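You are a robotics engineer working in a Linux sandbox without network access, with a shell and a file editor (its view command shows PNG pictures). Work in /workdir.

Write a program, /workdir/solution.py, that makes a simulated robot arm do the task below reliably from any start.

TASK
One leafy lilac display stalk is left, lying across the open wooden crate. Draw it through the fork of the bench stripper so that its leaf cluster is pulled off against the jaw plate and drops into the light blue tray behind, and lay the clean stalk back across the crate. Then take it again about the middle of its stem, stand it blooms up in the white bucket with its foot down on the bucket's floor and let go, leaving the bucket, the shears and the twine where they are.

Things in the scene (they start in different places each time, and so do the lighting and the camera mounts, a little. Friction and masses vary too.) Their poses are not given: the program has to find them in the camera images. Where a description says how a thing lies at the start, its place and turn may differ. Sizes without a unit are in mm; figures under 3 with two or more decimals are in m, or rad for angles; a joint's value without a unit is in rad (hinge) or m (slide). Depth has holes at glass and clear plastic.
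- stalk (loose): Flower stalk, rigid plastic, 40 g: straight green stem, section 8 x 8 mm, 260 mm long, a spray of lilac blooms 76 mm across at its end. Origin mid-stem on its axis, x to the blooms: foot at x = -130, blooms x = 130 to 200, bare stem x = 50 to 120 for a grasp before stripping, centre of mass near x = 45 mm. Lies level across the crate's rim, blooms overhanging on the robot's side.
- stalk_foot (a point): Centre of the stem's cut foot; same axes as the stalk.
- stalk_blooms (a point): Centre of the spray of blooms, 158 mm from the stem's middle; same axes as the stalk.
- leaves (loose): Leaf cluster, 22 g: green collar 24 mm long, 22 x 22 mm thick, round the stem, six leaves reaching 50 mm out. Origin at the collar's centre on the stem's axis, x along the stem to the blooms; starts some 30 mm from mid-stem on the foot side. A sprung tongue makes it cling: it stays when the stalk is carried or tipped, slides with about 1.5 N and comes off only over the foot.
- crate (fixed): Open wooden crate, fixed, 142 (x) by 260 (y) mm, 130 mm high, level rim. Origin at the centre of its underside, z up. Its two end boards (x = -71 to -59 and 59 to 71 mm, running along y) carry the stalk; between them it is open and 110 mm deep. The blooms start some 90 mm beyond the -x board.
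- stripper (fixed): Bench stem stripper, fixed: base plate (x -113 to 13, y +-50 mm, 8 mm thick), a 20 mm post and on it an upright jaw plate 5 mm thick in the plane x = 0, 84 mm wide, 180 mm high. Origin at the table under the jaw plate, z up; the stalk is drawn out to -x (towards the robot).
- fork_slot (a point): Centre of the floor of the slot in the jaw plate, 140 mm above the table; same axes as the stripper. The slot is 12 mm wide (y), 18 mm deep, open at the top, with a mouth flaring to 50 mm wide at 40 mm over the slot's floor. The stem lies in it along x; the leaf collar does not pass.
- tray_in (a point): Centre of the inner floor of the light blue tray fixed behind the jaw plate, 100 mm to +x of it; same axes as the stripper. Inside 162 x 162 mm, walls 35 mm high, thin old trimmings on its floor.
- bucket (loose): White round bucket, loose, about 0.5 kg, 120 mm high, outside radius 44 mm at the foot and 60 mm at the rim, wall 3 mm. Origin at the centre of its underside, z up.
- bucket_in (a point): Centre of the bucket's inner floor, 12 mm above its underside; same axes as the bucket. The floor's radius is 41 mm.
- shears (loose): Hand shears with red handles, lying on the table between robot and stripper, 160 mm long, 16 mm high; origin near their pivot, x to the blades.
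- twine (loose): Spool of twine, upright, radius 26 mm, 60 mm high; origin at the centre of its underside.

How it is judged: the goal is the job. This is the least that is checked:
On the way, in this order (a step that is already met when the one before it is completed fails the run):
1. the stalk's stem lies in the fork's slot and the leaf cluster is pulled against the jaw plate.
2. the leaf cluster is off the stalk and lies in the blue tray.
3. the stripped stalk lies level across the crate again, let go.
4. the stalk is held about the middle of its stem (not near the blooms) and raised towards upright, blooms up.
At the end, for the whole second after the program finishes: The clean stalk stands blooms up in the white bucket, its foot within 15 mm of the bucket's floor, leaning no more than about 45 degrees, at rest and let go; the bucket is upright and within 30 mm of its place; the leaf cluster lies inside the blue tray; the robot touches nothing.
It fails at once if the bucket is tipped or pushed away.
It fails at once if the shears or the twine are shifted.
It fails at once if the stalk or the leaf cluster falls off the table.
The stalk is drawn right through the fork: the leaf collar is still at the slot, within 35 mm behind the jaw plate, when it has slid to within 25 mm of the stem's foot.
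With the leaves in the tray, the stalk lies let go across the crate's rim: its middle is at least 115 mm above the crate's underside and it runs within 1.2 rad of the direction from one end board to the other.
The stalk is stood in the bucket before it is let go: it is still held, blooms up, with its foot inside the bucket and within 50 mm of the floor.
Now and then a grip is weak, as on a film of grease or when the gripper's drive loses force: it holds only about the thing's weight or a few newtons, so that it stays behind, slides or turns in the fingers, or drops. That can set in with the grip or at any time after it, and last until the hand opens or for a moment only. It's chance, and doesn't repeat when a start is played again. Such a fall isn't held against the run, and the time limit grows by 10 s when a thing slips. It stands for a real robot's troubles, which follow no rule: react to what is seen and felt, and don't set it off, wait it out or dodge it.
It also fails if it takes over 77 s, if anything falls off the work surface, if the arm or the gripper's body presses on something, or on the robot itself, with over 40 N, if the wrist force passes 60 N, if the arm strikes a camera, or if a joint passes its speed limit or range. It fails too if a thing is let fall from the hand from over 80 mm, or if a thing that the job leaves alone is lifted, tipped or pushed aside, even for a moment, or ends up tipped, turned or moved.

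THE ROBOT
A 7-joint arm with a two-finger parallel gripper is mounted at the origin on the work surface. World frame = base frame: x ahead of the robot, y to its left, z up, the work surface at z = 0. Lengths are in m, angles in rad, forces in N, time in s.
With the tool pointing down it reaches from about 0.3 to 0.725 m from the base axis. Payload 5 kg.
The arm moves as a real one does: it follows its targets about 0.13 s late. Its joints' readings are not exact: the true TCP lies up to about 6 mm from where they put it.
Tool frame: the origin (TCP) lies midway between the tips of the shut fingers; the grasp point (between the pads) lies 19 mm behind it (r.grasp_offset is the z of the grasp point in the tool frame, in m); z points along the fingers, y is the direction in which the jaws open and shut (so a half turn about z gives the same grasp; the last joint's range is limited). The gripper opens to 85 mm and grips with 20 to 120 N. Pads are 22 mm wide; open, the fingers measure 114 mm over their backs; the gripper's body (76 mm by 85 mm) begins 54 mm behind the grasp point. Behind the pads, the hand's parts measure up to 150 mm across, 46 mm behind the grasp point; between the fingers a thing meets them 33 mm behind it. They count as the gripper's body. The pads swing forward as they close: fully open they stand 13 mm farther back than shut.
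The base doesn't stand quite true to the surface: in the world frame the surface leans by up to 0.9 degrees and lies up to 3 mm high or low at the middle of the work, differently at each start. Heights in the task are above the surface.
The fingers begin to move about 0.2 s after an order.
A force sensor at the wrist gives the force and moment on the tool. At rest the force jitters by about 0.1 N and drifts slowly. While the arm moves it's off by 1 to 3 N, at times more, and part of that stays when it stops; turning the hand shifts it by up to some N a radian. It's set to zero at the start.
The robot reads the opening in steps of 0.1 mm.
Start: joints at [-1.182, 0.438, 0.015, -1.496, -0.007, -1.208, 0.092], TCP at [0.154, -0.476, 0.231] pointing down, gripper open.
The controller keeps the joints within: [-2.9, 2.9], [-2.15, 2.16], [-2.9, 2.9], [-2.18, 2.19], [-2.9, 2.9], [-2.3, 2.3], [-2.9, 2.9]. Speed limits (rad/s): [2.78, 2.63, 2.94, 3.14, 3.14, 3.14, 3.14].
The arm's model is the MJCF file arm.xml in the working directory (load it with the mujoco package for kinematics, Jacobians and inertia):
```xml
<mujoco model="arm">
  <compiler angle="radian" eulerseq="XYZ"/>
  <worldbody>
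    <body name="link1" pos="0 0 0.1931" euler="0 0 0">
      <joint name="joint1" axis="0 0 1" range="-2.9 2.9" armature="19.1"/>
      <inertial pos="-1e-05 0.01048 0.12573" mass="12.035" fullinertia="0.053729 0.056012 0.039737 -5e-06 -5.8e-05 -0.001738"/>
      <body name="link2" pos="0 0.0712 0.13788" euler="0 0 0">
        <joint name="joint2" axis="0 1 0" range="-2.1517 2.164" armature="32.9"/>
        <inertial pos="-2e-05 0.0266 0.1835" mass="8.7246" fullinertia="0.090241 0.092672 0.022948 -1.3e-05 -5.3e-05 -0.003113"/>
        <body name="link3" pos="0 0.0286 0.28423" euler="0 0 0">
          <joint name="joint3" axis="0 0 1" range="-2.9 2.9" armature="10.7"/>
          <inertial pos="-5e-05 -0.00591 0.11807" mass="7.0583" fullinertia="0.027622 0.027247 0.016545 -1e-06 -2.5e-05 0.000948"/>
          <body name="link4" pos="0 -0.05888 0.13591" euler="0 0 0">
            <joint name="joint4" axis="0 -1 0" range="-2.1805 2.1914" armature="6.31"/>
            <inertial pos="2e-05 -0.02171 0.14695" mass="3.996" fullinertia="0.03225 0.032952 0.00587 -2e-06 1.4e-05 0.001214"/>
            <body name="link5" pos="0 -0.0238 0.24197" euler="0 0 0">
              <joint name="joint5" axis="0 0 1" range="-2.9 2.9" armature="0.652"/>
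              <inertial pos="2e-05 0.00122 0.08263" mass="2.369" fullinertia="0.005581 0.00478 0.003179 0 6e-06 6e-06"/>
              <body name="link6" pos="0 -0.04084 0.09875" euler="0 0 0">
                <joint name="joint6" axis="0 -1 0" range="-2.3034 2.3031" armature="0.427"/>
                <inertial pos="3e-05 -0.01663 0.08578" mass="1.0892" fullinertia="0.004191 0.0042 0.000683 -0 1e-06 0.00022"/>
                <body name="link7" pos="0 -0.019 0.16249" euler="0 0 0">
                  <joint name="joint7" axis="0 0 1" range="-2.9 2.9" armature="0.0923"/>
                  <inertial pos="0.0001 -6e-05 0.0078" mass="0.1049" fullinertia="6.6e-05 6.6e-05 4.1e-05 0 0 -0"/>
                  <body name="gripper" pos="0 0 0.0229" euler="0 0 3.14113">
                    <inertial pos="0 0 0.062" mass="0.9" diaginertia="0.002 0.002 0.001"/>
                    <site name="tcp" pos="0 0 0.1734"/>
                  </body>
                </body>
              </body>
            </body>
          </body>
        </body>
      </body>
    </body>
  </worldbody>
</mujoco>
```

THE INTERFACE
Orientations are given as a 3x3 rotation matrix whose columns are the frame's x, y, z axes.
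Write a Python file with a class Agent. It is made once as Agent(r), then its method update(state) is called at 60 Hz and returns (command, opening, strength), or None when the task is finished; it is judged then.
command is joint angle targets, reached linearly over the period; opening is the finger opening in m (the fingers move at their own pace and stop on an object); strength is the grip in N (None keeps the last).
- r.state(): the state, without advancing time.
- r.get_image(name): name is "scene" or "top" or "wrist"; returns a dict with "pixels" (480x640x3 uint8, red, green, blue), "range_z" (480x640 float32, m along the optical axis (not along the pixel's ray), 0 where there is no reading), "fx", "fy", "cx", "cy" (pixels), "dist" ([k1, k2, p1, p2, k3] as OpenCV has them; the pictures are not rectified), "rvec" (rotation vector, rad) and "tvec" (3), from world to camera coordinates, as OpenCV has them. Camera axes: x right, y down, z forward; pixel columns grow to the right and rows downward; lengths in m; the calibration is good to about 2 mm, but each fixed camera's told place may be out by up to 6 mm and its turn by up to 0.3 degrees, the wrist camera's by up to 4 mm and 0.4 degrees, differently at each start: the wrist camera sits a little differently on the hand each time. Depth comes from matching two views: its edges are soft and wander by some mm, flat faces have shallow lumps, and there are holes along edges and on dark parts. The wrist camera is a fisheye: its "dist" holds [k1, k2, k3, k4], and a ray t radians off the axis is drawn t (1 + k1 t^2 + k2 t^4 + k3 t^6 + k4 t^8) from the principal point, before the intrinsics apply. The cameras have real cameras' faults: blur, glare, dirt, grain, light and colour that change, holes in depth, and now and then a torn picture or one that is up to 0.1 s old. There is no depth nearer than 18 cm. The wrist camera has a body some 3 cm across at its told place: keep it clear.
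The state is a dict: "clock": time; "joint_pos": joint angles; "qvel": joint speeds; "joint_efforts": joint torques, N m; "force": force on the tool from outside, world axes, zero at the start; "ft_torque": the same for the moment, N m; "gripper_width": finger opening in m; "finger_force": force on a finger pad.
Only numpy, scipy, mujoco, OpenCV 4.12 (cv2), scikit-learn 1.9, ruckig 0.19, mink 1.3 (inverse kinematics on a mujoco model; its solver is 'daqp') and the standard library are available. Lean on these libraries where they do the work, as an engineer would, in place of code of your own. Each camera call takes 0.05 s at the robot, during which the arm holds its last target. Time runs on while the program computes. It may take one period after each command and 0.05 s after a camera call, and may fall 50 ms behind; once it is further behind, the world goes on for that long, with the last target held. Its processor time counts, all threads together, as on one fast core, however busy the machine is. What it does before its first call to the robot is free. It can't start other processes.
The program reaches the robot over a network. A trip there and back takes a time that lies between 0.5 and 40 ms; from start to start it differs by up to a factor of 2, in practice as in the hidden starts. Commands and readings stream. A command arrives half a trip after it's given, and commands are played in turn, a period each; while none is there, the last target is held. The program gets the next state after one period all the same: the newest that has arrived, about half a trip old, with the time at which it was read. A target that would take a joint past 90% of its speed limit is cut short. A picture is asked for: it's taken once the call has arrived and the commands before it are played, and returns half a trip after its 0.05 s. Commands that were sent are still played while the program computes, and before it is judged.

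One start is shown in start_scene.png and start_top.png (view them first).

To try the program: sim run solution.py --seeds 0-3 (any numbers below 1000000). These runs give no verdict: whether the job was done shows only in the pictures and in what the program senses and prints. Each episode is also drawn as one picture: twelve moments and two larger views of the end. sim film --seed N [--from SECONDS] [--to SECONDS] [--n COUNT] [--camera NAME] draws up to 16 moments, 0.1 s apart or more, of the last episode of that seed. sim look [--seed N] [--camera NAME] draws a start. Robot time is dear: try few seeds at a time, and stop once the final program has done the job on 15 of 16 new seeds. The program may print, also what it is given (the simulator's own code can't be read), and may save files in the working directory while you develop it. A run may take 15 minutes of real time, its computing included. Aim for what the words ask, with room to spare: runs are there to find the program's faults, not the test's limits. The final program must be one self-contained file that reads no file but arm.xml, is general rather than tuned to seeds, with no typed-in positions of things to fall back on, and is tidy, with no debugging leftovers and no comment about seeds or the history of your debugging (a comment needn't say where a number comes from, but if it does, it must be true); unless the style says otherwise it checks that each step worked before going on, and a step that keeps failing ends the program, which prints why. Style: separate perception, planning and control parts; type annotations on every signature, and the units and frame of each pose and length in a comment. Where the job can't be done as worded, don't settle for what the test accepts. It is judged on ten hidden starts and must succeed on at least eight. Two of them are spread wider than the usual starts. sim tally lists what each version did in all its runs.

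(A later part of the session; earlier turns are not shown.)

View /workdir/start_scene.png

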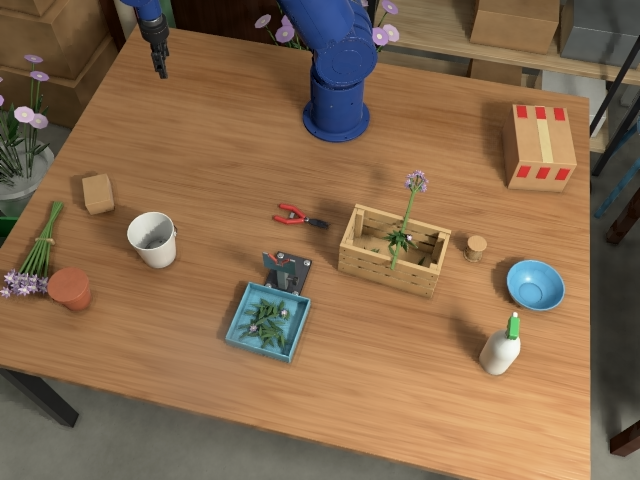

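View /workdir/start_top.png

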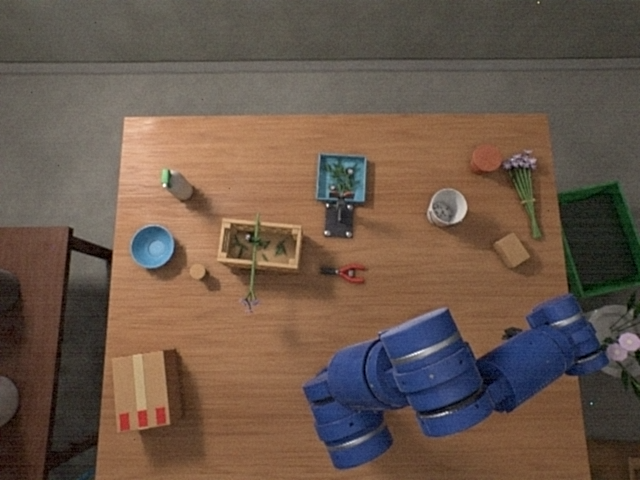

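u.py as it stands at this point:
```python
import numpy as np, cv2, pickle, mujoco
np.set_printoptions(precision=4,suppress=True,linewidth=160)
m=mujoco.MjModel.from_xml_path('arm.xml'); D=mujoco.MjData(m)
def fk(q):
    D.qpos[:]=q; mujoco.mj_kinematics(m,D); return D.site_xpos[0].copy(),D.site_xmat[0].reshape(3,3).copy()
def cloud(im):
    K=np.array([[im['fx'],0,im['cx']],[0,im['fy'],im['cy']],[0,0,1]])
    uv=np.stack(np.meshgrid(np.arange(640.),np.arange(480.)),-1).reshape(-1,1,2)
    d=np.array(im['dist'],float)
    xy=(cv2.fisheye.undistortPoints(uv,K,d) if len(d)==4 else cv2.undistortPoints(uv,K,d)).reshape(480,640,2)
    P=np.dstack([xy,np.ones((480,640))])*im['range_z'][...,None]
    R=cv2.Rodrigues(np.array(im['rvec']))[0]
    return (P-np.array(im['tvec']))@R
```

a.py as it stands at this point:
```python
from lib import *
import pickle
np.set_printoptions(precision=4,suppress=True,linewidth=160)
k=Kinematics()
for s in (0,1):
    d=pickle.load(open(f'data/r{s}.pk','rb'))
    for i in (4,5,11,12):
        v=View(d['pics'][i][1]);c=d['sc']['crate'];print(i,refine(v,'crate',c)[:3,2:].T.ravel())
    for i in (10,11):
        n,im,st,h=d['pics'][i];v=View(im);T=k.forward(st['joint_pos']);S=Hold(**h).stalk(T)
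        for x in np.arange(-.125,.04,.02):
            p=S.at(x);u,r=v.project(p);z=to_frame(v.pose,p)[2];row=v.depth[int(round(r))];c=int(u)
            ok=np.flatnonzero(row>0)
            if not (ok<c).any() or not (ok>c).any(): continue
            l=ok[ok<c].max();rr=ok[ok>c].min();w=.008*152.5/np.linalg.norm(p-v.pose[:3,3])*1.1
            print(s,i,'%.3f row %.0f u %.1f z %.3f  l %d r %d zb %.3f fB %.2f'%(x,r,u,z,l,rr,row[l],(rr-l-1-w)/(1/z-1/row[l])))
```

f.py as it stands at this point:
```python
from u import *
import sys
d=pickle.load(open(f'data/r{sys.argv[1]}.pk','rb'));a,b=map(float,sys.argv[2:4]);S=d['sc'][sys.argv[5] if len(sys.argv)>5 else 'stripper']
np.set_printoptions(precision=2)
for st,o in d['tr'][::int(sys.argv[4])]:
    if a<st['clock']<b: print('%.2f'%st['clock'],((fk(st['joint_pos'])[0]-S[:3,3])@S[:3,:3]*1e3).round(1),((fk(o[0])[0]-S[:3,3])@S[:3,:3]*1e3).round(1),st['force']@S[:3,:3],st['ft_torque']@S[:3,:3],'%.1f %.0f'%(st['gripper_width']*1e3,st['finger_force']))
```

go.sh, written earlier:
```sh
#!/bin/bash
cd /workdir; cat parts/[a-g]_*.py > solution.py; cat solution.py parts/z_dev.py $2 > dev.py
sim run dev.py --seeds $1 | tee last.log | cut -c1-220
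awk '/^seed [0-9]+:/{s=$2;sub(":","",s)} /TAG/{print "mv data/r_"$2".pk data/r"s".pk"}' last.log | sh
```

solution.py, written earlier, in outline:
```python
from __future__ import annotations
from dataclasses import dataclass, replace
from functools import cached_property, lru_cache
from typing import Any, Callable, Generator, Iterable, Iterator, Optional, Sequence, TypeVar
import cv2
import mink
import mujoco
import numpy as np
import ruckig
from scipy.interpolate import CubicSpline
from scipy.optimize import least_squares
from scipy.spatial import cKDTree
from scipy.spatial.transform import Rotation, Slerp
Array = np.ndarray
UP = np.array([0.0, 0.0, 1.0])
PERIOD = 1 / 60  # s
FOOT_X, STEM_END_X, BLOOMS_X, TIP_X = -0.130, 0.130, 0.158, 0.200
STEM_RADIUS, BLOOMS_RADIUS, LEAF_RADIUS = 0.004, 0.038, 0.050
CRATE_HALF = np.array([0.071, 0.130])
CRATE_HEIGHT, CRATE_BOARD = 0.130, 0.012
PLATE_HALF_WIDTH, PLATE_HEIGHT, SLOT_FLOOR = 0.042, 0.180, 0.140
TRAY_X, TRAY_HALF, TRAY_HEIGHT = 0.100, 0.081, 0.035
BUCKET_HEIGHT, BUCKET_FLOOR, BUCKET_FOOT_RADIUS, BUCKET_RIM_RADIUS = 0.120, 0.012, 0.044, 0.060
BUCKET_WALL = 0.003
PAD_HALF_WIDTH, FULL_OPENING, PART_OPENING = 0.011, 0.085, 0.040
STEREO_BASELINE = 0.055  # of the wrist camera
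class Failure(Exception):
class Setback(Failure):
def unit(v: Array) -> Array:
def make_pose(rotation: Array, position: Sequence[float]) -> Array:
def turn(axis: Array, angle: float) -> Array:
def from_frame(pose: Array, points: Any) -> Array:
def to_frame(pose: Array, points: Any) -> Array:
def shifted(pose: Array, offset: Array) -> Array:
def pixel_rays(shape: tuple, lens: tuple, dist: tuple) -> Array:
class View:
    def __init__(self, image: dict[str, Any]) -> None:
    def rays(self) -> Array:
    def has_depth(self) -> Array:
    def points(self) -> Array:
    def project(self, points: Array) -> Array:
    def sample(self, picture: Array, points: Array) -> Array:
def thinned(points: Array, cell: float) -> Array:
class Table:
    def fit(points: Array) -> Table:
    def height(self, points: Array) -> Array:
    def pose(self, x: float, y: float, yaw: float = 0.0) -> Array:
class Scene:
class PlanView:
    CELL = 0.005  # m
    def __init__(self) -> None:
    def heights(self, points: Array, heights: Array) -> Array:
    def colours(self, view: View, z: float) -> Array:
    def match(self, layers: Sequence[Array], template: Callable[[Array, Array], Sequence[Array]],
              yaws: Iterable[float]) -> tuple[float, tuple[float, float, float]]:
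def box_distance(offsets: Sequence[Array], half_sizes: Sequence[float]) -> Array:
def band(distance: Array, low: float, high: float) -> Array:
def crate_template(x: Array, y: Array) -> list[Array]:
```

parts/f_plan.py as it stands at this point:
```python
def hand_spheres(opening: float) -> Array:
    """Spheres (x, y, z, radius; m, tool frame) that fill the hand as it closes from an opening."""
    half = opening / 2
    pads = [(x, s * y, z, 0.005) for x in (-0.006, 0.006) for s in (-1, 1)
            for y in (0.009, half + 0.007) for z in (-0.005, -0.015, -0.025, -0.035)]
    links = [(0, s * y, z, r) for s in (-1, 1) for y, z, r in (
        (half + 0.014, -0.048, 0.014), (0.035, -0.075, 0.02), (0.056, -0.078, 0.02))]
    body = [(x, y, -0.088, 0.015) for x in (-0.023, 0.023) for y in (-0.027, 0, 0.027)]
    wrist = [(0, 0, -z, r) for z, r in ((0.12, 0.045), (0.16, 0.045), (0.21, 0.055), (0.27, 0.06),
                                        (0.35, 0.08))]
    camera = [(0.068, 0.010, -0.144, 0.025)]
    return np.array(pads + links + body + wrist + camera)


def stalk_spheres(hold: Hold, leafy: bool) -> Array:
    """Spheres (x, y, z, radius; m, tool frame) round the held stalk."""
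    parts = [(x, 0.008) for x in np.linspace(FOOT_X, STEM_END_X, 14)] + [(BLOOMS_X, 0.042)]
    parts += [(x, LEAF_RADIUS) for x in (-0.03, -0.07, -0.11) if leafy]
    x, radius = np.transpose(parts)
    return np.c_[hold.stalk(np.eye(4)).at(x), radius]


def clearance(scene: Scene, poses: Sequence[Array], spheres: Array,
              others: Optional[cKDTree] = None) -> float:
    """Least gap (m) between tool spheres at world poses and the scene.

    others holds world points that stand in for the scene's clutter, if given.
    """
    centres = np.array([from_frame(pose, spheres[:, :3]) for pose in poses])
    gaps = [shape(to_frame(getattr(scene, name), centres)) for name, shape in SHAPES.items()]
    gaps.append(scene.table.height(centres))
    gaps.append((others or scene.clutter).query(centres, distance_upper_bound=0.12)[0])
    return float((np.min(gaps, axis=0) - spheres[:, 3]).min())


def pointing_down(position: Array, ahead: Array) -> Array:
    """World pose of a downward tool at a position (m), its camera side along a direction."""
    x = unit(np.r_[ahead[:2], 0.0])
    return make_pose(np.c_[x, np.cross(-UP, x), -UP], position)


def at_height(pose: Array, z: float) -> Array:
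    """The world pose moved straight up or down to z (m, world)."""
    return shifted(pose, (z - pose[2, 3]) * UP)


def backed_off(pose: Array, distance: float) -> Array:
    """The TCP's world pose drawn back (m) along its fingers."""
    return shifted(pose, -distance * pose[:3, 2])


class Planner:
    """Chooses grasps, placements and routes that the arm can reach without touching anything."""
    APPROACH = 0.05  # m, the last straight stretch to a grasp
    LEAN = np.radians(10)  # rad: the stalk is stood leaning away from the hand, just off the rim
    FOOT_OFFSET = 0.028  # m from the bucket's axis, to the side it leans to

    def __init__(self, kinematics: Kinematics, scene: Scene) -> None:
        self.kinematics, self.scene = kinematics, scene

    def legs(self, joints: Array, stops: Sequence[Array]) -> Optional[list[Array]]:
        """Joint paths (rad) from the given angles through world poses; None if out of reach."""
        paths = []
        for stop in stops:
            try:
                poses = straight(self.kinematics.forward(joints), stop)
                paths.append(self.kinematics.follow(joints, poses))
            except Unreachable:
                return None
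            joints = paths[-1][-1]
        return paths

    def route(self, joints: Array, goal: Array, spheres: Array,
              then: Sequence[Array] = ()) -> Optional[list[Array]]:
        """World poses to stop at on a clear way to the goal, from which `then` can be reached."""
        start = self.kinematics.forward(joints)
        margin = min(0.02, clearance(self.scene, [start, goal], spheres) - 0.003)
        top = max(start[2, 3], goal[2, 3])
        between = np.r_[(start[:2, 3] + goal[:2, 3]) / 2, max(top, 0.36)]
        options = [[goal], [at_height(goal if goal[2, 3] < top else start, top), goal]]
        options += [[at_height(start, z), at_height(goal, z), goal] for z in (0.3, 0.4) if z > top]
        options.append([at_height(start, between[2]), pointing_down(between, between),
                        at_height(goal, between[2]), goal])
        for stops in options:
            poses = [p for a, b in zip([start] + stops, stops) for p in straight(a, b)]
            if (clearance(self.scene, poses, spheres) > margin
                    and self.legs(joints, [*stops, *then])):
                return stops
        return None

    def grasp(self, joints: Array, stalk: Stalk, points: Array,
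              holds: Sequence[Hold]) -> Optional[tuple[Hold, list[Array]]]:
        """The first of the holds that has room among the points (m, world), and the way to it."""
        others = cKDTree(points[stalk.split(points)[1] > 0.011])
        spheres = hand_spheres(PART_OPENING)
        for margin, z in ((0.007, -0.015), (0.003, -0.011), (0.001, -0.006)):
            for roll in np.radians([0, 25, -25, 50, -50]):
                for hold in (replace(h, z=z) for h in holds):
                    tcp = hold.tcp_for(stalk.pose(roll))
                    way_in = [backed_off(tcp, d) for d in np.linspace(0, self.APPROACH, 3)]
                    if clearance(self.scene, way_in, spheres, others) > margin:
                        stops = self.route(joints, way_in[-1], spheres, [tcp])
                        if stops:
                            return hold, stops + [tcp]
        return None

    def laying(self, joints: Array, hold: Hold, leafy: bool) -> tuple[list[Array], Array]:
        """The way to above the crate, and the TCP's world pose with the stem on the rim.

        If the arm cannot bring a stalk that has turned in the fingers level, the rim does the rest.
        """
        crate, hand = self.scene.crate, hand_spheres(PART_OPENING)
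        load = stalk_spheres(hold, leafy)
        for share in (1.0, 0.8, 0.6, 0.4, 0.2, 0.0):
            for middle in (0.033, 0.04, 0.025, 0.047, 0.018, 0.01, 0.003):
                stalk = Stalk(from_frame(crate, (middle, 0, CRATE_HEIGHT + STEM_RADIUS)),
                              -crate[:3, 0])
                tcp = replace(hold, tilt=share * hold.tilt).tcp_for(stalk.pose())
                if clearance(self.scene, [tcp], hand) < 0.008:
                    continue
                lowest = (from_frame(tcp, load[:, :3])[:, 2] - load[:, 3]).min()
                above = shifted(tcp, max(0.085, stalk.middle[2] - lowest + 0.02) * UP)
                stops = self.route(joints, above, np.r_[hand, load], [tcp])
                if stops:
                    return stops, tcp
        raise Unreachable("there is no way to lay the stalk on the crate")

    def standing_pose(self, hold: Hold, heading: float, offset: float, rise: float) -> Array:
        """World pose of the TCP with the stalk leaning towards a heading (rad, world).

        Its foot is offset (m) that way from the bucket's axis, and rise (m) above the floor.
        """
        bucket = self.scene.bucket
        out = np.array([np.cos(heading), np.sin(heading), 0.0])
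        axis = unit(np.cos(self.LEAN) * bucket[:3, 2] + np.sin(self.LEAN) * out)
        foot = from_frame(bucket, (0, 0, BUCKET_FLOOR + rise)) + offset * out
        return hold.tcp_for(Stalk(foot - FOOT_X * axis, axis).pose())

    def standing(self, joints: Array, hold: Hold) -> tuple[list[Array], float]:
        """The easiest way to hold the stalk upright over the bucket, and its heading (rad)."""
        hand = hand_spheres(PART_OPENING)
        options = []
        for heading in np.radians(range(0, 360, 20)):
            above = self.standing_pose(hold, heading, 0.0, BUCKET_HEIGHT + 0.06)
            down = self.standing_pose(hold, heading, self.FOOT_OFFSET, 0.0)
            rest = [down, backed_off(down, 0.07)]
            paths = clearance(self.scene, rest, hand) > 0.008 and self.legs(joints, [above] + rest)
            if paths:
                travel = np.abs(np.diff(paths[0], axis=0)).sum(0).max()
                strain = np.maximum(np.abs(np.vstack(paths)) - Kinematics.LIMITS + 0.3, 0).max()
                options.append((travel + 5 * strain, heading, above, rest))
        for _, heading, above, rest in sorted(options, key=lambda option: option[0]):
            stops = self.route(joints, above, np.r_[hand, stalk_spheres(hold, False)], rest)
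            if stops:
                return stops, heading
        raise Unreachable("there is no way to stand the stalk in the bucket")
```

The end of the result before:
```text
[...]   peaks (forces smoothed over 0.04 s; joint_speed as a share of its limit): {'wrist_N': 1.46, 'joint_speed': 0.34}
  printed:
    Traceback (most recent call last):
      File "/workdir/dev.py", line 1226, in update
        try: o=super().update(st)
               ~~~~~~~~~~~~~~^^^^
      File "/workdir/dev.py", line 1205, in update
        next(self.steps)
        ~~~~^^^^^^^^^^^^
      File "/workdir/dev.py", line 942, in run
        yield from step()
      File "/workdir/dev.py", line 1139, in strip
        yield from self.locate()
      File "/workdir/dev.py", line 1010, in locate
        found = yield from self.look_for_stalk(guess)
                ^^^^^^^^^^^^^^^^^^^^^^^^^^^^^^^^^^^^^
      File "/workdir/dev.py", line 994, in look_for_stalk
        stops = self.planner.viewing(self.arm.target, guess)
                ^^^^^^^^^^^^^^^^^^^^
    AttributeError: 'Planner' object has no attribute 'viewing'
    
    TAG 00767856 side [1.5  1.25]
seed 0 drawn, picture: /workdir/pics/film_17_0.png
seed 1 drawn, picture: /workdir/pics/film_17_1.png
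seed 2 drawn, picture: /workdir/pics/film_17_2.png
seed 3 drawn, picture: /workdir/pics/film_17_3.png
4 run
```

```bash
cd /workdir; cat > sub.py <<'E'
def sub(f,a,b):
    s=open('/workdir/parts/'+f).read();assert a in s,a;open('/workdir/parts/'+f,'w').write(s.replace(a,b))
E
grep -c "def viewing" parts/f_plan.py; python3 - <<'E'
from sub import sub
sub('f_plan.py','''    def grasp(self''','''    def viewing(self, joints: Array, stalk: Stalk) -> Optional[list[Array]]:
        """The way to a pose from which the wrist camera has depth on all of the stalk."""
        middle = stalk.at((FOOT_X + TIP_X) / 2)
        height = 0.115 + max(self.scene.table.height(middle), CRATE_HEIGHT)
        above = self.scene.table.pose(*middle[:2])[:3, 3] + height * UP
        for ahead, back in ((-stalk.axis, 0.07), (middle, 0.14), (middle, 0.07)):
            goal = pointing_down(above - back * unit(ahead * (1, 1, 0)), ahead)
            stops = self.route(joints, goal, hand_spheres(FULL_OPENING))
            if stops:
                return stops
        return None

    def grasp(self''')
E
./go.sh 2-3
```

```text
0
seed 2: ran (34.26 s, 0.65 s of it while the program computed)
  peaks (forces smoothed over 0.04 s; joint_speed as a share of its limit): {'wrist_N': 16.31, 'joint_speed': 0.33}
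  printed:
    4.5 find_stalk [ 0.531  -0.298   0.1334] [-0.9539  0.2999 -0.0077]
    7.7 s, stripping the stalk: the stalk slipped out of the fingers; trying again
    8.7 find_stalk [ 0.5328 -0.2989  0.1338] [-0.954   0.2996 -0.0091]
    22.5 leaves_in_tray False 8 [0.1326 0.002  0.0256]
    22.7 leaves_in_tray False 12 [0.1303 0.0032 0.0266]
    22.7 s, stripping the stalk: the leaves are not in the tray; trying again
    27.0 touch True 3.2
    29.2 find_stalk [ 0.592  -0.3188  0.1334] [-0.9586  0.2846 -0.0085]
    29.2 s, stripping the stalk: the leaves are neither on the stalk nor in the tray; trying again
    30.9 leaves_in_tray False 16 [0.1315 0.0055 0.0262]
    31.1 leaves_in_tray False 16 [0.1323 0.0016 0.0259]
    32.8 find_stalk [ 0.5944 -0.3201  0.1336] [-0.9576  0.2881 -0.0096]
    Stopped: stripping the stalk keeps failing: the leaves are neither on the stalk nor in the tray
    TAG 01087918 side [2.25  2.125 2.375 2.375 2.5   1.875 1.875 2.25 ]
seed 3: ran (36.83 s, 0.72 s of it while the program computed)
  peaks (forces smoothed over 0.04 s; joint_speed as a share of its limit): {'wrist_N': 9.6, 'joint_speed': 0.46}
  printed:
    4.6 find_stalk [0.4413 0.3546 0.1364] [-0.9991 -0.0388 -0.0165]
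    21.8 leaves_in_tray False 2 [0.1106 0.0071 0.0257]
    21.9 leaves_in_tray False 4 [0.1106 0.0034 0.0258]
    21.9 s, stripping the stalk: the leaves are not in the tray; trying again
    26.9 touch True 3.4
    29.7 find_stalk [0.5105 0.3653 0.137 ] [-0.9979 -0.0641 -0.013 ]
    29.7 s, stripping the stalk: the leaves are neither on the stalk nor in the tray; trying again
    31.0 leaves_in_tray False 3 [0.1128 0.0049 0.0256]
    31.2 leaves_in_tray False 4 [0.1074 0.0034 0.0259]
    32.5 find_stalk [0.5144 0.3651 0.1372] [-0.9983 -0.0578 -0.0107]
    32.5 s, stripping the stalk: the leaves are neither on the stalk nor in the tray; trying again
    33.9 leaves_in_tray False 11 [0.1083 0.0062 0.0258]
    34.0 leaves_in_tray False 8 [0.1073 0.0056 0.0255]
    35.3 find_stalk [0.5097 0.3652 0.1372] [-0.9979 -0.0624 -0.0168]
    Stopped: stripping the stalk keeps failing: the leaves are neither on the stalk nor in the tray
    TAG 00767856 side [1.5   1.375 1.25  1.    1.5   1.375 1.25  1.25  1.375 1.25 ]
seed 2 drawn, picture: /workdir/pics/film_19_2.png
seed 3 drawn, picture: /workdir/pics/film_19_3.png
2 run
```

```bash
cd /workdir; cat > a.py <<'E'
from solution import *
import pickle
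from u import cloud
rows=[]
for s,ts in((2,(3,22.4,30.8)),(3,(3,21.7,33.8))):
    d=pickle.load(open(f'data/r{s}.pk','rb'));r=[];r2=[]
    for t in ts:
        n,im,st,h=min(d['pics'],key=lambda p:abs(p[2]['clock']-t));v=View(im);S=refine(v,'stripper',d['sc']['stripper'])
        u,w=v.project(from_frame(S,(.1,0,.02))).astype(int);P=to_frame(S,cloud(im))
        hh=cv2.applyColorMap(np.clip(P[...,2]/.04*255,0,255).astype(np.uint8),cv2.COLORMAP_TURBO);hh[im['range_z']==0]=0
        c=lambda a:cv2.resize(a[w-50:w+50,u-50:u+50],None,fx=3,fy=3,interpolation=cv2.INTER_CUBIC)
        r+=[c(v.rgb[...,::-1]),c(hh)]
        p=to_frame(S,v.points);p=thinned(p[box_distance((p[:,0]-.1,p[:,1]),(.081,.081))<-.012],.004);print(s,t,[(p[:,2]>z).sum() for z in(.016,.018,.02,.022,.024,.026)])
    rows.append(np.hstack(r))
cv2.imwrite('m.png',np.vstack(rows))
E
python3 a.py; python3 f.py 2 6 8 6; python3 f.py 3 4.5 22 30
```

View /workdir/m.png

```text
2 3 [np.int64(135), np.int64(38), np.int64(10), np.int64(1), np.int64(0), np.int64(0)]
2 22.4 [np.int64(306), np.int64(170), np.int64(97), np.int64(45), np.int64(29), np.int64(10)]
2 30.8 [np.int64(277), np.int64(149), np.int64(81), np.int64(51), np.int64(33), np.int64(15)]
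3 3 [np.int64(152), np.int64(43), np.int64(8), np.int64(0), np.int64(0), np.int64(0)]
3 21.7 [np.int64(311), np.int64(167), np.int64(92), np.int64(45), np.int64(27), np.int64(6)]
3 33.8 [np.int64(306), np.int64(183), np.int64(105), np.int64(55), np.int64(37), np.int64(22)]
6.04 [-209.  -316.3  128.4] [-208.3 -316.8  122.9] [-0.41  1.59 -0.04] [-0.   -0.   -0.01] 40.0 0
6.14 [-208.9 -316.4  123.7] [-208.3 -316.8  122.5] [-0.36  1.01 -0.36] [0.   0.02 0.  ] 40.0 0
6.24 [-208.5 -316.6  122.5] [-208.3 -316.8  122.5] [-0.18  0.94 -0.1 ] [ 0.01 -0.    0.  ] 40.0 0
6.34 [-208.1 -316.8  122.5] [-208.3 -316.8  122.5] [0.   1.02 0.  ] [ 0.    0.01 -0.  ] 40.0 0
6.44 [-208.1 -316.8  122.5] [-208.3 -316.8  122.5] [-0.02  1.02 -0.01] [0.   0.01 0.  ] 32.9 0
6.54 [-208.  -316.9  122.5] [-208.3 -316.8  122.5] [ 0.12  0.92 -0.05] [ 0.    0.   -0.01] 18.0 0
6.64 [-208.  -316.9  122.5] [-208.3 -316.8  122.5] [0.05 0.99 1.15] [-0.01 -0.03 -0.01] 6.4 59
6.74 [-208.  -316.9  122.5] [-208.3 -316.8  122.6] [0.05 1.09 1.19] [ 0.02 -0.06  0.01] 6.4 59
6.84 [-208.1 -316.9  122.5] [-208.2 -316.8  124.5] [0.02 1.1  0.53] [ 0.   -0.01  0.  ] 6.4 59
6.94 [-208.  -316.9  122.5] [-208.1 -316.6  132.1] [0.09 1.12 0.21] [ 0.02 -0.02 -0.01] 7.9 4
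7.04 [-209.  -316.5  122.8] [-208.  -316.4  145.9] [ 0.98  1.06 -0.76] [-0.05 -0.08 -0.01] 7.9 3
7.14 [-213.5 -315.4  129.6] [-207.7 -316.   165.6] [ 0.93  1.48 -0.88] [ 0.03  0.05 -0.01] 7.9 2
7.24 [-212.  -317.1  147.3] [-207.4 -315.6  188.3] [0.48 0.16 0.28] [-0.01 -0.   -0.  ] 3.8 0
7.34 [-210.9 -317.4  169.3] [-207.2 -315.3  208.8] [-1.4   1.1  -0.28] [-0.   -0.03 -0.  ] 0.0 0
7.44 [-210.2 -317.8  192. ] [-207.  -315.   223.5] [-0.03  0.17  0.53] [-0.   -0.01 -0.  ] 0.0 0
7.54 [-209.3 -318.2  211.5] [-206.9 -314.8  232. ] [-0.07  1.33  0.66] [-0.01  0.02 -0.01] 0.0 0
7.64 [-209.1 -318.3  224.8] [-206.9 -314.8  234.6] [0.13 0.48 0.83] [-0.02  0.01  0.01] 0.0 0
7.74 [-208.3 -316.6  231.4] [-207.  -314.7  234.8] [-0.16  0.94  0.16] [-0.    0.01 -0.01] 0.0 0
7.84 [-207.5 -315.1  233. ] [-211.5 -312.5  235.5] [-0.42  0.56 -0.24] [ 0.02 -0.    0.01] 0.0 0
7.94 [-207.3 -314.2  233.9] [-225.8 -305.6  237.8] [ 0.51  0.57 -0.19] [-0.01 -0.05  0.  ] 0.5 0
4.98 [-309.5  220.7  243.8] [-309.9  219.5  241.4] [-1.6  -0.25 -0.39] [ 0.01  0.03 -0.01] 76.1 0
5.48 [-308.7  220.8  232.6] [-307.6  220.5  227.4] [-1.27 -0.28  0.14] [-0.02  0.08 -0.02] 40.0 0
5.98 [-306.6  221.9  216.5] [-305.9  222.2  211.3] [-1.51 -0.01  0.02] [-0.02  0.16 -0.01] 40.0 0
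6.48 [-303.   222.1  201.8] [-301.4  222.   197.2] [-1.22 -0.28  0.09] [-0.05  0.23 -0.02] 40.0 0
6.98 [-299.7  225.   191.9] [-301.4  224.   179.2] [-1.01  0.17 -0.25] [-0.08  0.28 -0.01] 40.0 0
7.48 [-303.   225.8  169.1] [-300.3  224.   162.6] [-0.94  0.29 -0.2 ] [-0.08  0.36 -0.01] 40.0 0
7.98 [-298.6  223.7  165.6] [-296.2  224.9  162.7] [-1.53 -0.19 -0.19] [-0.05  0.38 -0.  ] 40.0 0
8.48 [-283.1  227.5  139.2] [-276.   229.4  126.9] [-0.7  -0.3  -0.11] [-0.08  0.39 -0.01] 40.0 0
8.98 [-272.7  229.9  120.9] [-272.8  230.1  121.2] [-0.95 -0.27 -0.34] [-0.09  0.37 -0.02] 40.0 0
9.48 [-272.7  230.   120.9] [-272.7  230.2  125. ] [-1.44  0.22  1.9 ] [0.05 0.16 0.04] 6.3 59
9.98 [-270.1  231.1  177.1] [-271.8  232.2  211.1] [-0.95 -1.07 -2.58] [-0.1   0.49 -0.01] 6.3 59
10.48 [-270.7  232.2  228.2] [-271.7  232.6  228.8] [-1.55 -0.35 -1.13] [-0.1   0.46 -0.02] 6.3 59
11.07 [-271.8  233.   236.2] [-271.6  232.7  239. ] [-1.15  0.12 -1.19] [-0.11  0.45 -0.01] 6.3 59
11.57 [-243.   204.   239.4] [-199.6  158.2  240. ] [-2.66  1.05 -0.64] [-0.07  0.52 -0.01] 6.3 59
12.07 [-102.8   52.1  243.6] [-63.5  17.2 241.8] [-0.78 -1.08 -1.45] [-0.07  0.45 -0.03] 6.3 59
12.57 [-44.5  -7.1 243.8] [-44.1  -2.9 242.1] [-0.79  0.12 -0.85] [0.04 0.46 0.02] 6.3 59
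13.15 [-41.3   7.1 231.8] [-43.7  -2.9 199.5] [-0.16  0.45 -0.34] [0.04 0.43 0.01] 6.3 59
13.65 [-43.7   0.6 170.7] [-43.4  -3.  171.2] [-0.49  0.22 -0.83] [ 0.01  0.43 -0.01] 6.3 59
14.15 [-43.1  -2.9 159.6] [-43.3  -3.  152.5] [-1.66 -0.43 -0.8 ] [ 0.02  0.49 -0.  ] 6.3 59
14.65 [-43.4  -3.6 142.6] [-43.2  -3.  143.1] [-0.91 -0.42 -1.22] [ 0.    0.48 -0.03] 6.3 59
15.15 [-49.6  -4.  142.4] [-56.6  -3.3 143.1] [-0.51  0.24 -0.45] [0.   0.48 0.01] 6.3 59
15.65 [-76.   -2.6 145. ] [-86.4  -3.5 142.7] [ 0.94 -0.01 -0.52] [-0.07  0.28 -0.08] 6.3 59
16.15 [-99.3  -0.7 145.4] [-104.5   -3.7  142.5] [ 0.96 -5.05 -1.32] [-0.81  0.23 -1.03] 6.3 59
16.73 [-105.3   -3.7  142.8] [-105.3   -3.7  142.5] [ 0.03  0.03 -1.1 ] [0.04 0.29 0.04] 6.3 59
17.23 [-116.7   -4.2  141.4] [-127.6   -4.   142.3] [ 0.45 -0.48 -1.6 ] [ 0.02  0.36 -0.01] 6.3 59
17.73 [-151.1   -4.   141.3] [-162.6   -4.3  141.9] [ 0.51  0.3  -1.08] [ 0.03  0.33 -0.01] 6.3 59
18.23 [-186.4   -4.4  140.8] [-197.5   -5.2  141.5] [-0.37 -0.12 -0.7 ] [-0.01  0.43 -0.03] 6.3 59
18.73 [-208.7   -5.   141.1] [-209.1   -4.9  141.7] [-0.84  0.25 -0.91] [-0.01  0.44 -0.02] 6.3 59
19.23 [-210.3   -6.5  174.9] [-208.4   -3.4  209.7] [-0.86 -0.99 -1.26] [ 0.01  0.44 -0.01] 6.3 59
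19.73 [-208.7   -3.3  232.3] [-208.2   -2.8  233.5] [-0.88  0.06 -0.68] [0.03 0.43 0.01] 6.3 59
20.32 [-202.     0.4  237.8] [-188.5   11.9  238.1] [-2.    0.08 -1.21] [-0.02  0.44 -0.01] 6.3 59
20.82 [-145.4   43.   252. ] [-124.    60.4  253.2] [-1.06 -0.57 -1.05] [ 0.02  0.26 -0.01] 6.3 59
21.32 [-82.4  87.8 269.4] [-76.3  96.2 264.3] [-0.59  0.68 -1.22] [ 0.03  0.03 -0.01] 6.3 59
21.90 [-74.9  95.8 265.9] [-75.   97.1 264.6] [-0.91  0.18 -0.76] [0.01 0.02 0.01] 6.3 59
```

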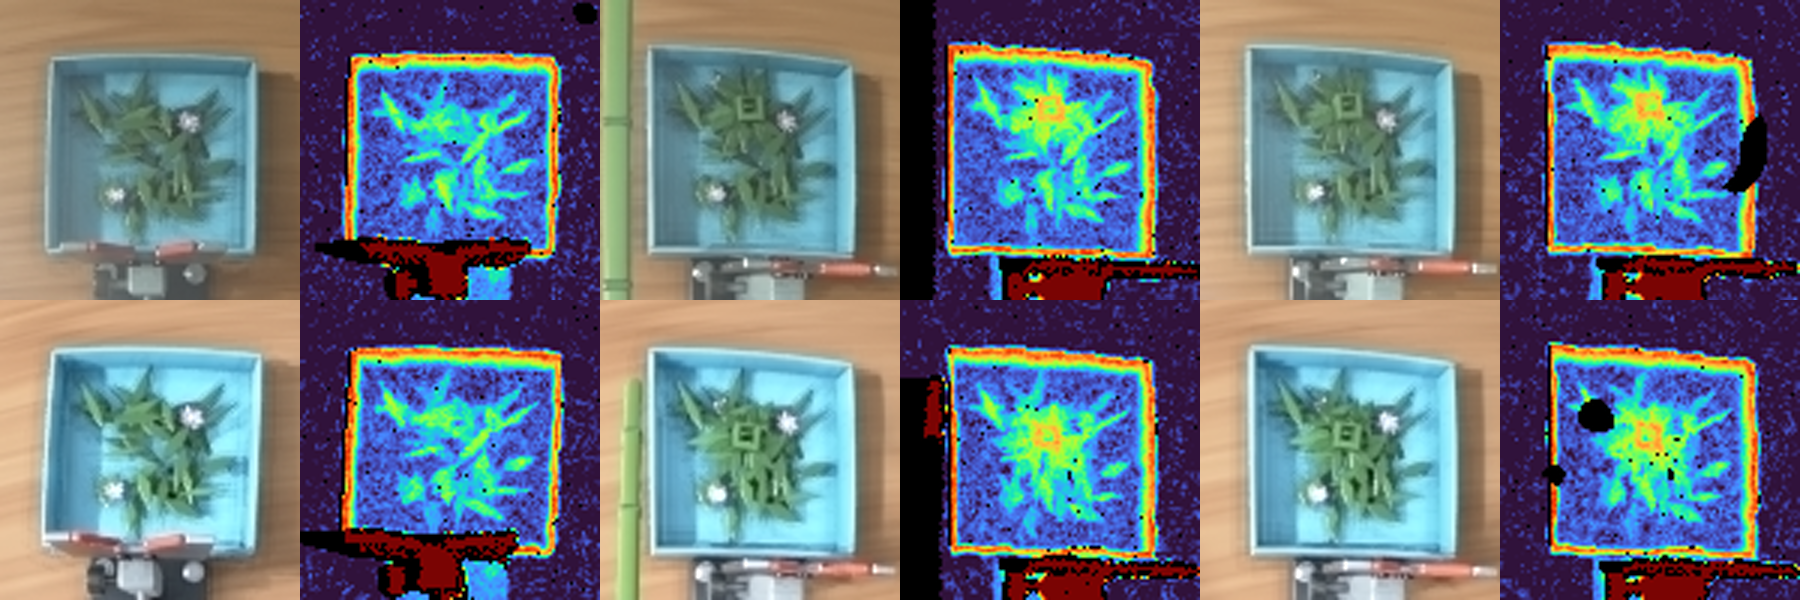

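```bash
cd /workdir; cat > j.py <<'E'
from u import *
import sys
d=pickle.load(open(f'data/r{sys.argv[1]}.pk','rb'));np.set_printoptions(precision=2)
for st,o in d['tr'][::int(sys.argv[4])]:
    if float(sys.argv[2])<st['clock']<float(sys.argv[3]): p,R=fk(o[0]);print('%.1f'%st['clock'],o[0],p,R[:,2])
E
python3 j.py 3 3 20 30; python3 f.py 2 26.3 27.8 3 crate
```

```text
3.4 [-0.01  0.27  0.45 -1.64 -0.12 -1.25  0.58] [0.46 0.12 0.26] [ 0. -0. -1.]
3.9 [ 0.44  0.27  0.48 -1.69 -0.13 -1.21  0.93] [0.36 0.31 0.25] [ 0. -0. -1.]
4.4 [ 0.52  0.29  0.49 -1.67 -0.15 -1.21  0.99] [0.34 0.35 0.24] [ 0. -0. -1.]
5.0 [ 0.52  0.29  0.49 -1.69 -0.16 -1.19  1.  ] [0.34 0.35 0.24] [ 0.02 -0.   -1.  ]
5.5 [ 0.59  0.26  0.46 -1.79 -0.24 -1.06  1.09] [0.34 0.35 0.23] [ 0.11  0.   -0.99]
6.0 [ 0.68  0.24  0.4  -1.91 -0.35 -0.92  1.22] [0.34 0.35 0.21] [ 0.21  0.01 -0.98]
6.5 [ 0.76  0.24  0.36 -2.03 -0.53 -0.8   1.42] [0.35 0.35 0.2 ] [ 0.32  0.01 -0.95]
7.0 [ 0.91  0.28  0.24 -2.12 -0.74 -0.69  1.66] [0.35 0.35 0.18] [ 0.41  0.02 -0.91]
7.5 [ 1.25  0.39 -0.11 -2.13 -0.87 -0.56  1.85] [0.35 0.35 0.16] [ 0.49  0.02 -0.87]
8.0 [ 1.32  0.42 -0.2  -2.12 -0.88 -0.53  1.87] [0.35 0.35 0.16] [ 0.51  0.02 -0.86]
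8.5 [ 1.31  0.54 -0.27 -2.12 -1.   -0.4   1.97] [0.38 0.35 0.13] [ 0.51  0.02 -0.86]
9.0 [ 1.31  0.56 -0.28 -2.12 -1.02 -0.37  1.99] [0.38 0.35 0.12] [ 0.51  0.02 -0.86]
9.5 [ 1.3   0.54 -0.27 -2.12 -1.01 -0.39  1.97] [0.38 0.35 0.13] [ 0.51  0.02 -0.86]
10.0 [ 1.21  0.33 -0.1  -2.03 -0.77 -0.65  1.66] [0.38 0.35 0.21] [ 0.51  0.02 -0.86]
10.5 [ 1.2   0.3  -0.09 -2.   -0.73 -0.7   1.61] [0.38 0.35 0.23] [ 0.51  0.02 -0.86]
11.1 [ 1.19  0.28 -0.08 -1.99 -0.71 -0.73  1.59] [0.38 0.35 0.24] [ 0.51  0.02 -0.86]
11.6 [ 1.04  0.24 -0.15 -2.05 -0.7  -0.63  1.46] [0.43 0.26 0.24] [ 0.51 -0.02 -0.86]
12.1 [ 0.6   0.28 -0.19 -2.   -0.56 -0.48  1.07] [0.54 0.1  0.24] [ 0.51 -0.09 -0.86]
12.6 [ 0.53  0.29 -0.18 -1.97 -0.53 -0.47  1.  ] [0.55 0.07 0.24] [ 0.51 -0.1  -0.86]
13.2 [ 0.57  0.38 -0.24 -2.03 -0.63 -0.33  1.12] [0.55 0.07 0.2 ] [ 0.51 -0.1  -0.86]
13.7 [ 0.61  0.47 -0.32 -2.06 -0.69 -0.22  1.21] [0.55 0.07 0.17] [ 0.51 -0.1  -0.86]
14.2 [ 0.65  0.53 -0.38 -2.06 -0.71 -0.15  1.26] [0.55 0.07 0.15] [ 0.51 -0.1  -0.86]
14.7 [ 0.68  0.57 -0.41 -2.07 -0.72 -0.11  1.28] [0.55 0.07 0.14] [ 0.51 -0.1  -0.86]
15.2 [ 0.73  0.57 -0.45 -2.1  -0.74 -0.09  1.32] [0.54 0.08 0.14] [ 0.51 -0.11 -0.86]
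15.7 [ 0.88  0.59 -0.55 -2.12 -0.46 -0.08  1.13] [0.51 0.08 0.14] [ 0.51 -0.1  -0.86]
16.1 [ 0.97  0.6  -0.61 -2.12 -0.23 -0.09  0.95] [0.49 0.09 0.14] [ 0.51 -0.1  -0.86]
16.7 [ 0.97  0.6  -0.61 -2.12 -0.22 -0.09  0.94] [0.49 0.09 0.14] [ 0.51 -0.1  -0.86]
17.2 [ 1.08  0.62 -0.68 -2.12  0.03 -0.1   0.75] [0.47 0.09 0.14] [ 0.51 -0.1  -0.86]
17.7 [ 1.24  0.67 -0.8  -2.12  0.41 -0.15  0.46] [0.44 0.1  0.14] [ 0.51 -0.1  -0.86]
18.2 [ 1.39  0.74 -0.94 -2.12  0.78 -0.22  0.17] [0.4  0.11 0.14] [ 0.51 -0.11 -0.86]
18.7 [ 1.44  0.78 -1.   -2.12  0.92 -0.26  0.06] [0.39 0.11 0.14] [ 0.51 -0.1  -0.86]
19.2 [ 1.59  0.76 -1.23 -2.04  0.74 -0.47  0.21] [0.39 0.11 0.21] [ 0.51 -0.1  -0.86]
19.7 [ 1.63  0.75 -1.29 -2.01  0.69 -0.53  0.26] [0.39 0.11 0.23] [ 0.51 -0.1  -0.86]
26.32 [-35.1  -0.3 122.7] [-35.4  -0.2 122.2] [-0.53  0.97 -0.36] [ 0.    0.02 -0.01] 6.3 59
26.38 [-35.1  -0.4 122.7] [-35.4  -0.2 121.9] [-0.4   0.91 -0.4 ] [-0.    0.01  0.01] 6.3 59
26.43 [-35.   -0.4 122.7] [-35.4  -0.2 121.6] [-0.47  0.93 -0.48] [-0.    0.04 -0.02] 6.3 59
26.48 [-34.9  -0.4 122.7] [-35.4  -0.2 121.2] [-0.04  0.85 -0.35] [ 0.    0.02 -0.01] 6.3 59
26.52 [-35.1  -0.3 122.5] [-35.4  -0.2 120.9] [-0.24  0.91 -0.39] [ 0.    0.02 -0.02] 6.3 59
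26.57 [-35.3  -0.3 122.2] [-35.4  -0.2 120.5] [-0.19  0.86 -0.63] [0.01 0.02 0.01] 6.3 59
26.62 [-35.3  -0.3 122. ] [-35.5  -0.2 120.2] [-0.31  0.9  -0.24] [ 0.01  0.03 -0.02] 6.3 59
26.68 [-35.3  -0.3 121.7] [-35.5  -0.2 119.8] [-0.24  0.95 -0.42] [ 0.    0.03 -0.02] 6.3 59
26.73 [-35.3  -0.3 121.1] [-35.5  -0.2 119.5] [-0.68  0.66 -0.55] [-0.01  0.01 -0.02] 6.3 59
26.77 [-35.4  -0.3 120.5] [-35.5  -0.2 119.1] [-0.18  0.97 -0.28] [ 0.    0.03 -0.02] 6.3 59
26.82 [-35.5  -0.3 119.9] [-35.5  -0.2 118.8] [-0.39  0.87 -0.12] [0.01 0.02 0.  ] 6.3 59
26.88 [-35.5  -0.3 119.4] [-35.5  -0.2 118.6] [-0.51  1.18  3.84] [ 0.06 -0.01  0.01] 6.3 60
26.93 [-35.5  -0.4 119.4] [-35.5  -0.2 120. ] [-1.9   2.75 16.51] [ 0.31  0.28 -0.02] 6.3 61
26.98 [-35.5  -0.3 119.3] [-35.5  -0.2 120.4] [-1.95  2.59 16.29] [ 0.31  0.27 -0.02] 6.3 61
27.02 [-35.5  -0.3 119.3] [-35.5  -0.2 120.4] [-1.76  2.62 16.3 ] [ 0.28  0.27 -0.05] 6.3 61
27.07 [-35.5  -0.3 119.3] [-35.5  -0.2 120.4] [-1.84  2.64 16.3 ] [ 0.29  0.29 -0.02] 6.3 61
27.12 [-35.5  -0.4 119.3] [-35.5  -0.2 120.4] [-1.84  2.65 16.26] [ 0.28  0.29 -0.03] 6.3 61
27.18 [-35.5  -0.3 119.3] [-35.5  -0.2 120.4] [-1.81  2.67 16.3 ] [ 0.3   0.28 -0.03] 6.3 61
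27.23 [-35.6  -0.3 119.2] [-35.5  -0.2 120.4] [-0.05  1.   -0.58] [ 0.    0.01 -0.  ] 11.0 0
27.27 [-35.6  -0.3 119.2] [-35.5  -0.2 120.4] [-0.52  0.95 -0.04] [ 0.    0.02 -0.  ] 18.4 0
27.32 [-35.6  -0.3 119.2] [-35.5  -0.2 120.4] [-0.53  0.82  0.12] [-0.    0.02 -0.01] 25.8 0
27.38 [-35.6  -0.3 119.2] [-35.5  -0.2 120.4] [-0.53  0.81  0.09] [0.   0.02 0.  ] 33.4 0
27.43 [-35.6  -0.3 119.2] [-35.5  -0.2 120.4] [-0.4   0.94  0.11] [-0.    0.02 -0.  ] 39.5 0
27.48 [-35.6  -0.3 119.2] [-35.5  -0.2 120.4] [-0.33  1.01  0.09] [ 0.01  0.01 -0.  ] 40.0 0
27.52 [-35.6  -0.3 119.2] [-35.5  -0.2 120.4] [-0.3   0.69  0.04] [ 0.02 -0.   -0.01] 40.0 0
27.57 [-35.6  -0.3 119.2] [-35.5  -0.2 120.5] [-0.34  0.76  0.16] [ 0.01 -0.01 -0.  ] 40.0 0
27.62 [-35.6  -0.3 119.2] [-35.4  -0.2 121.1] [-0.33  0.84  0.11] [ 0.  0. -0.] 40.0 0
27.68 [-35.6  -0.3 119.2] [-35.4  -0.2 122.7] [-0.22  0.82  0.24] [-0.02  0.02  0.01] 40.0 0
27.73 [-35.6  -0.3 119.2] [-35.4  -0.1 125.5] [-0.47  0.82  0.23] [ 0.02  0.01 -0.02] 40.0 0
27.77 [-35.6  -0.3 119.2] [-35.4  -0.1 129.5] [-0.42  0.92  0.17] [0.   0.01 0.  ] 40.0 0
```

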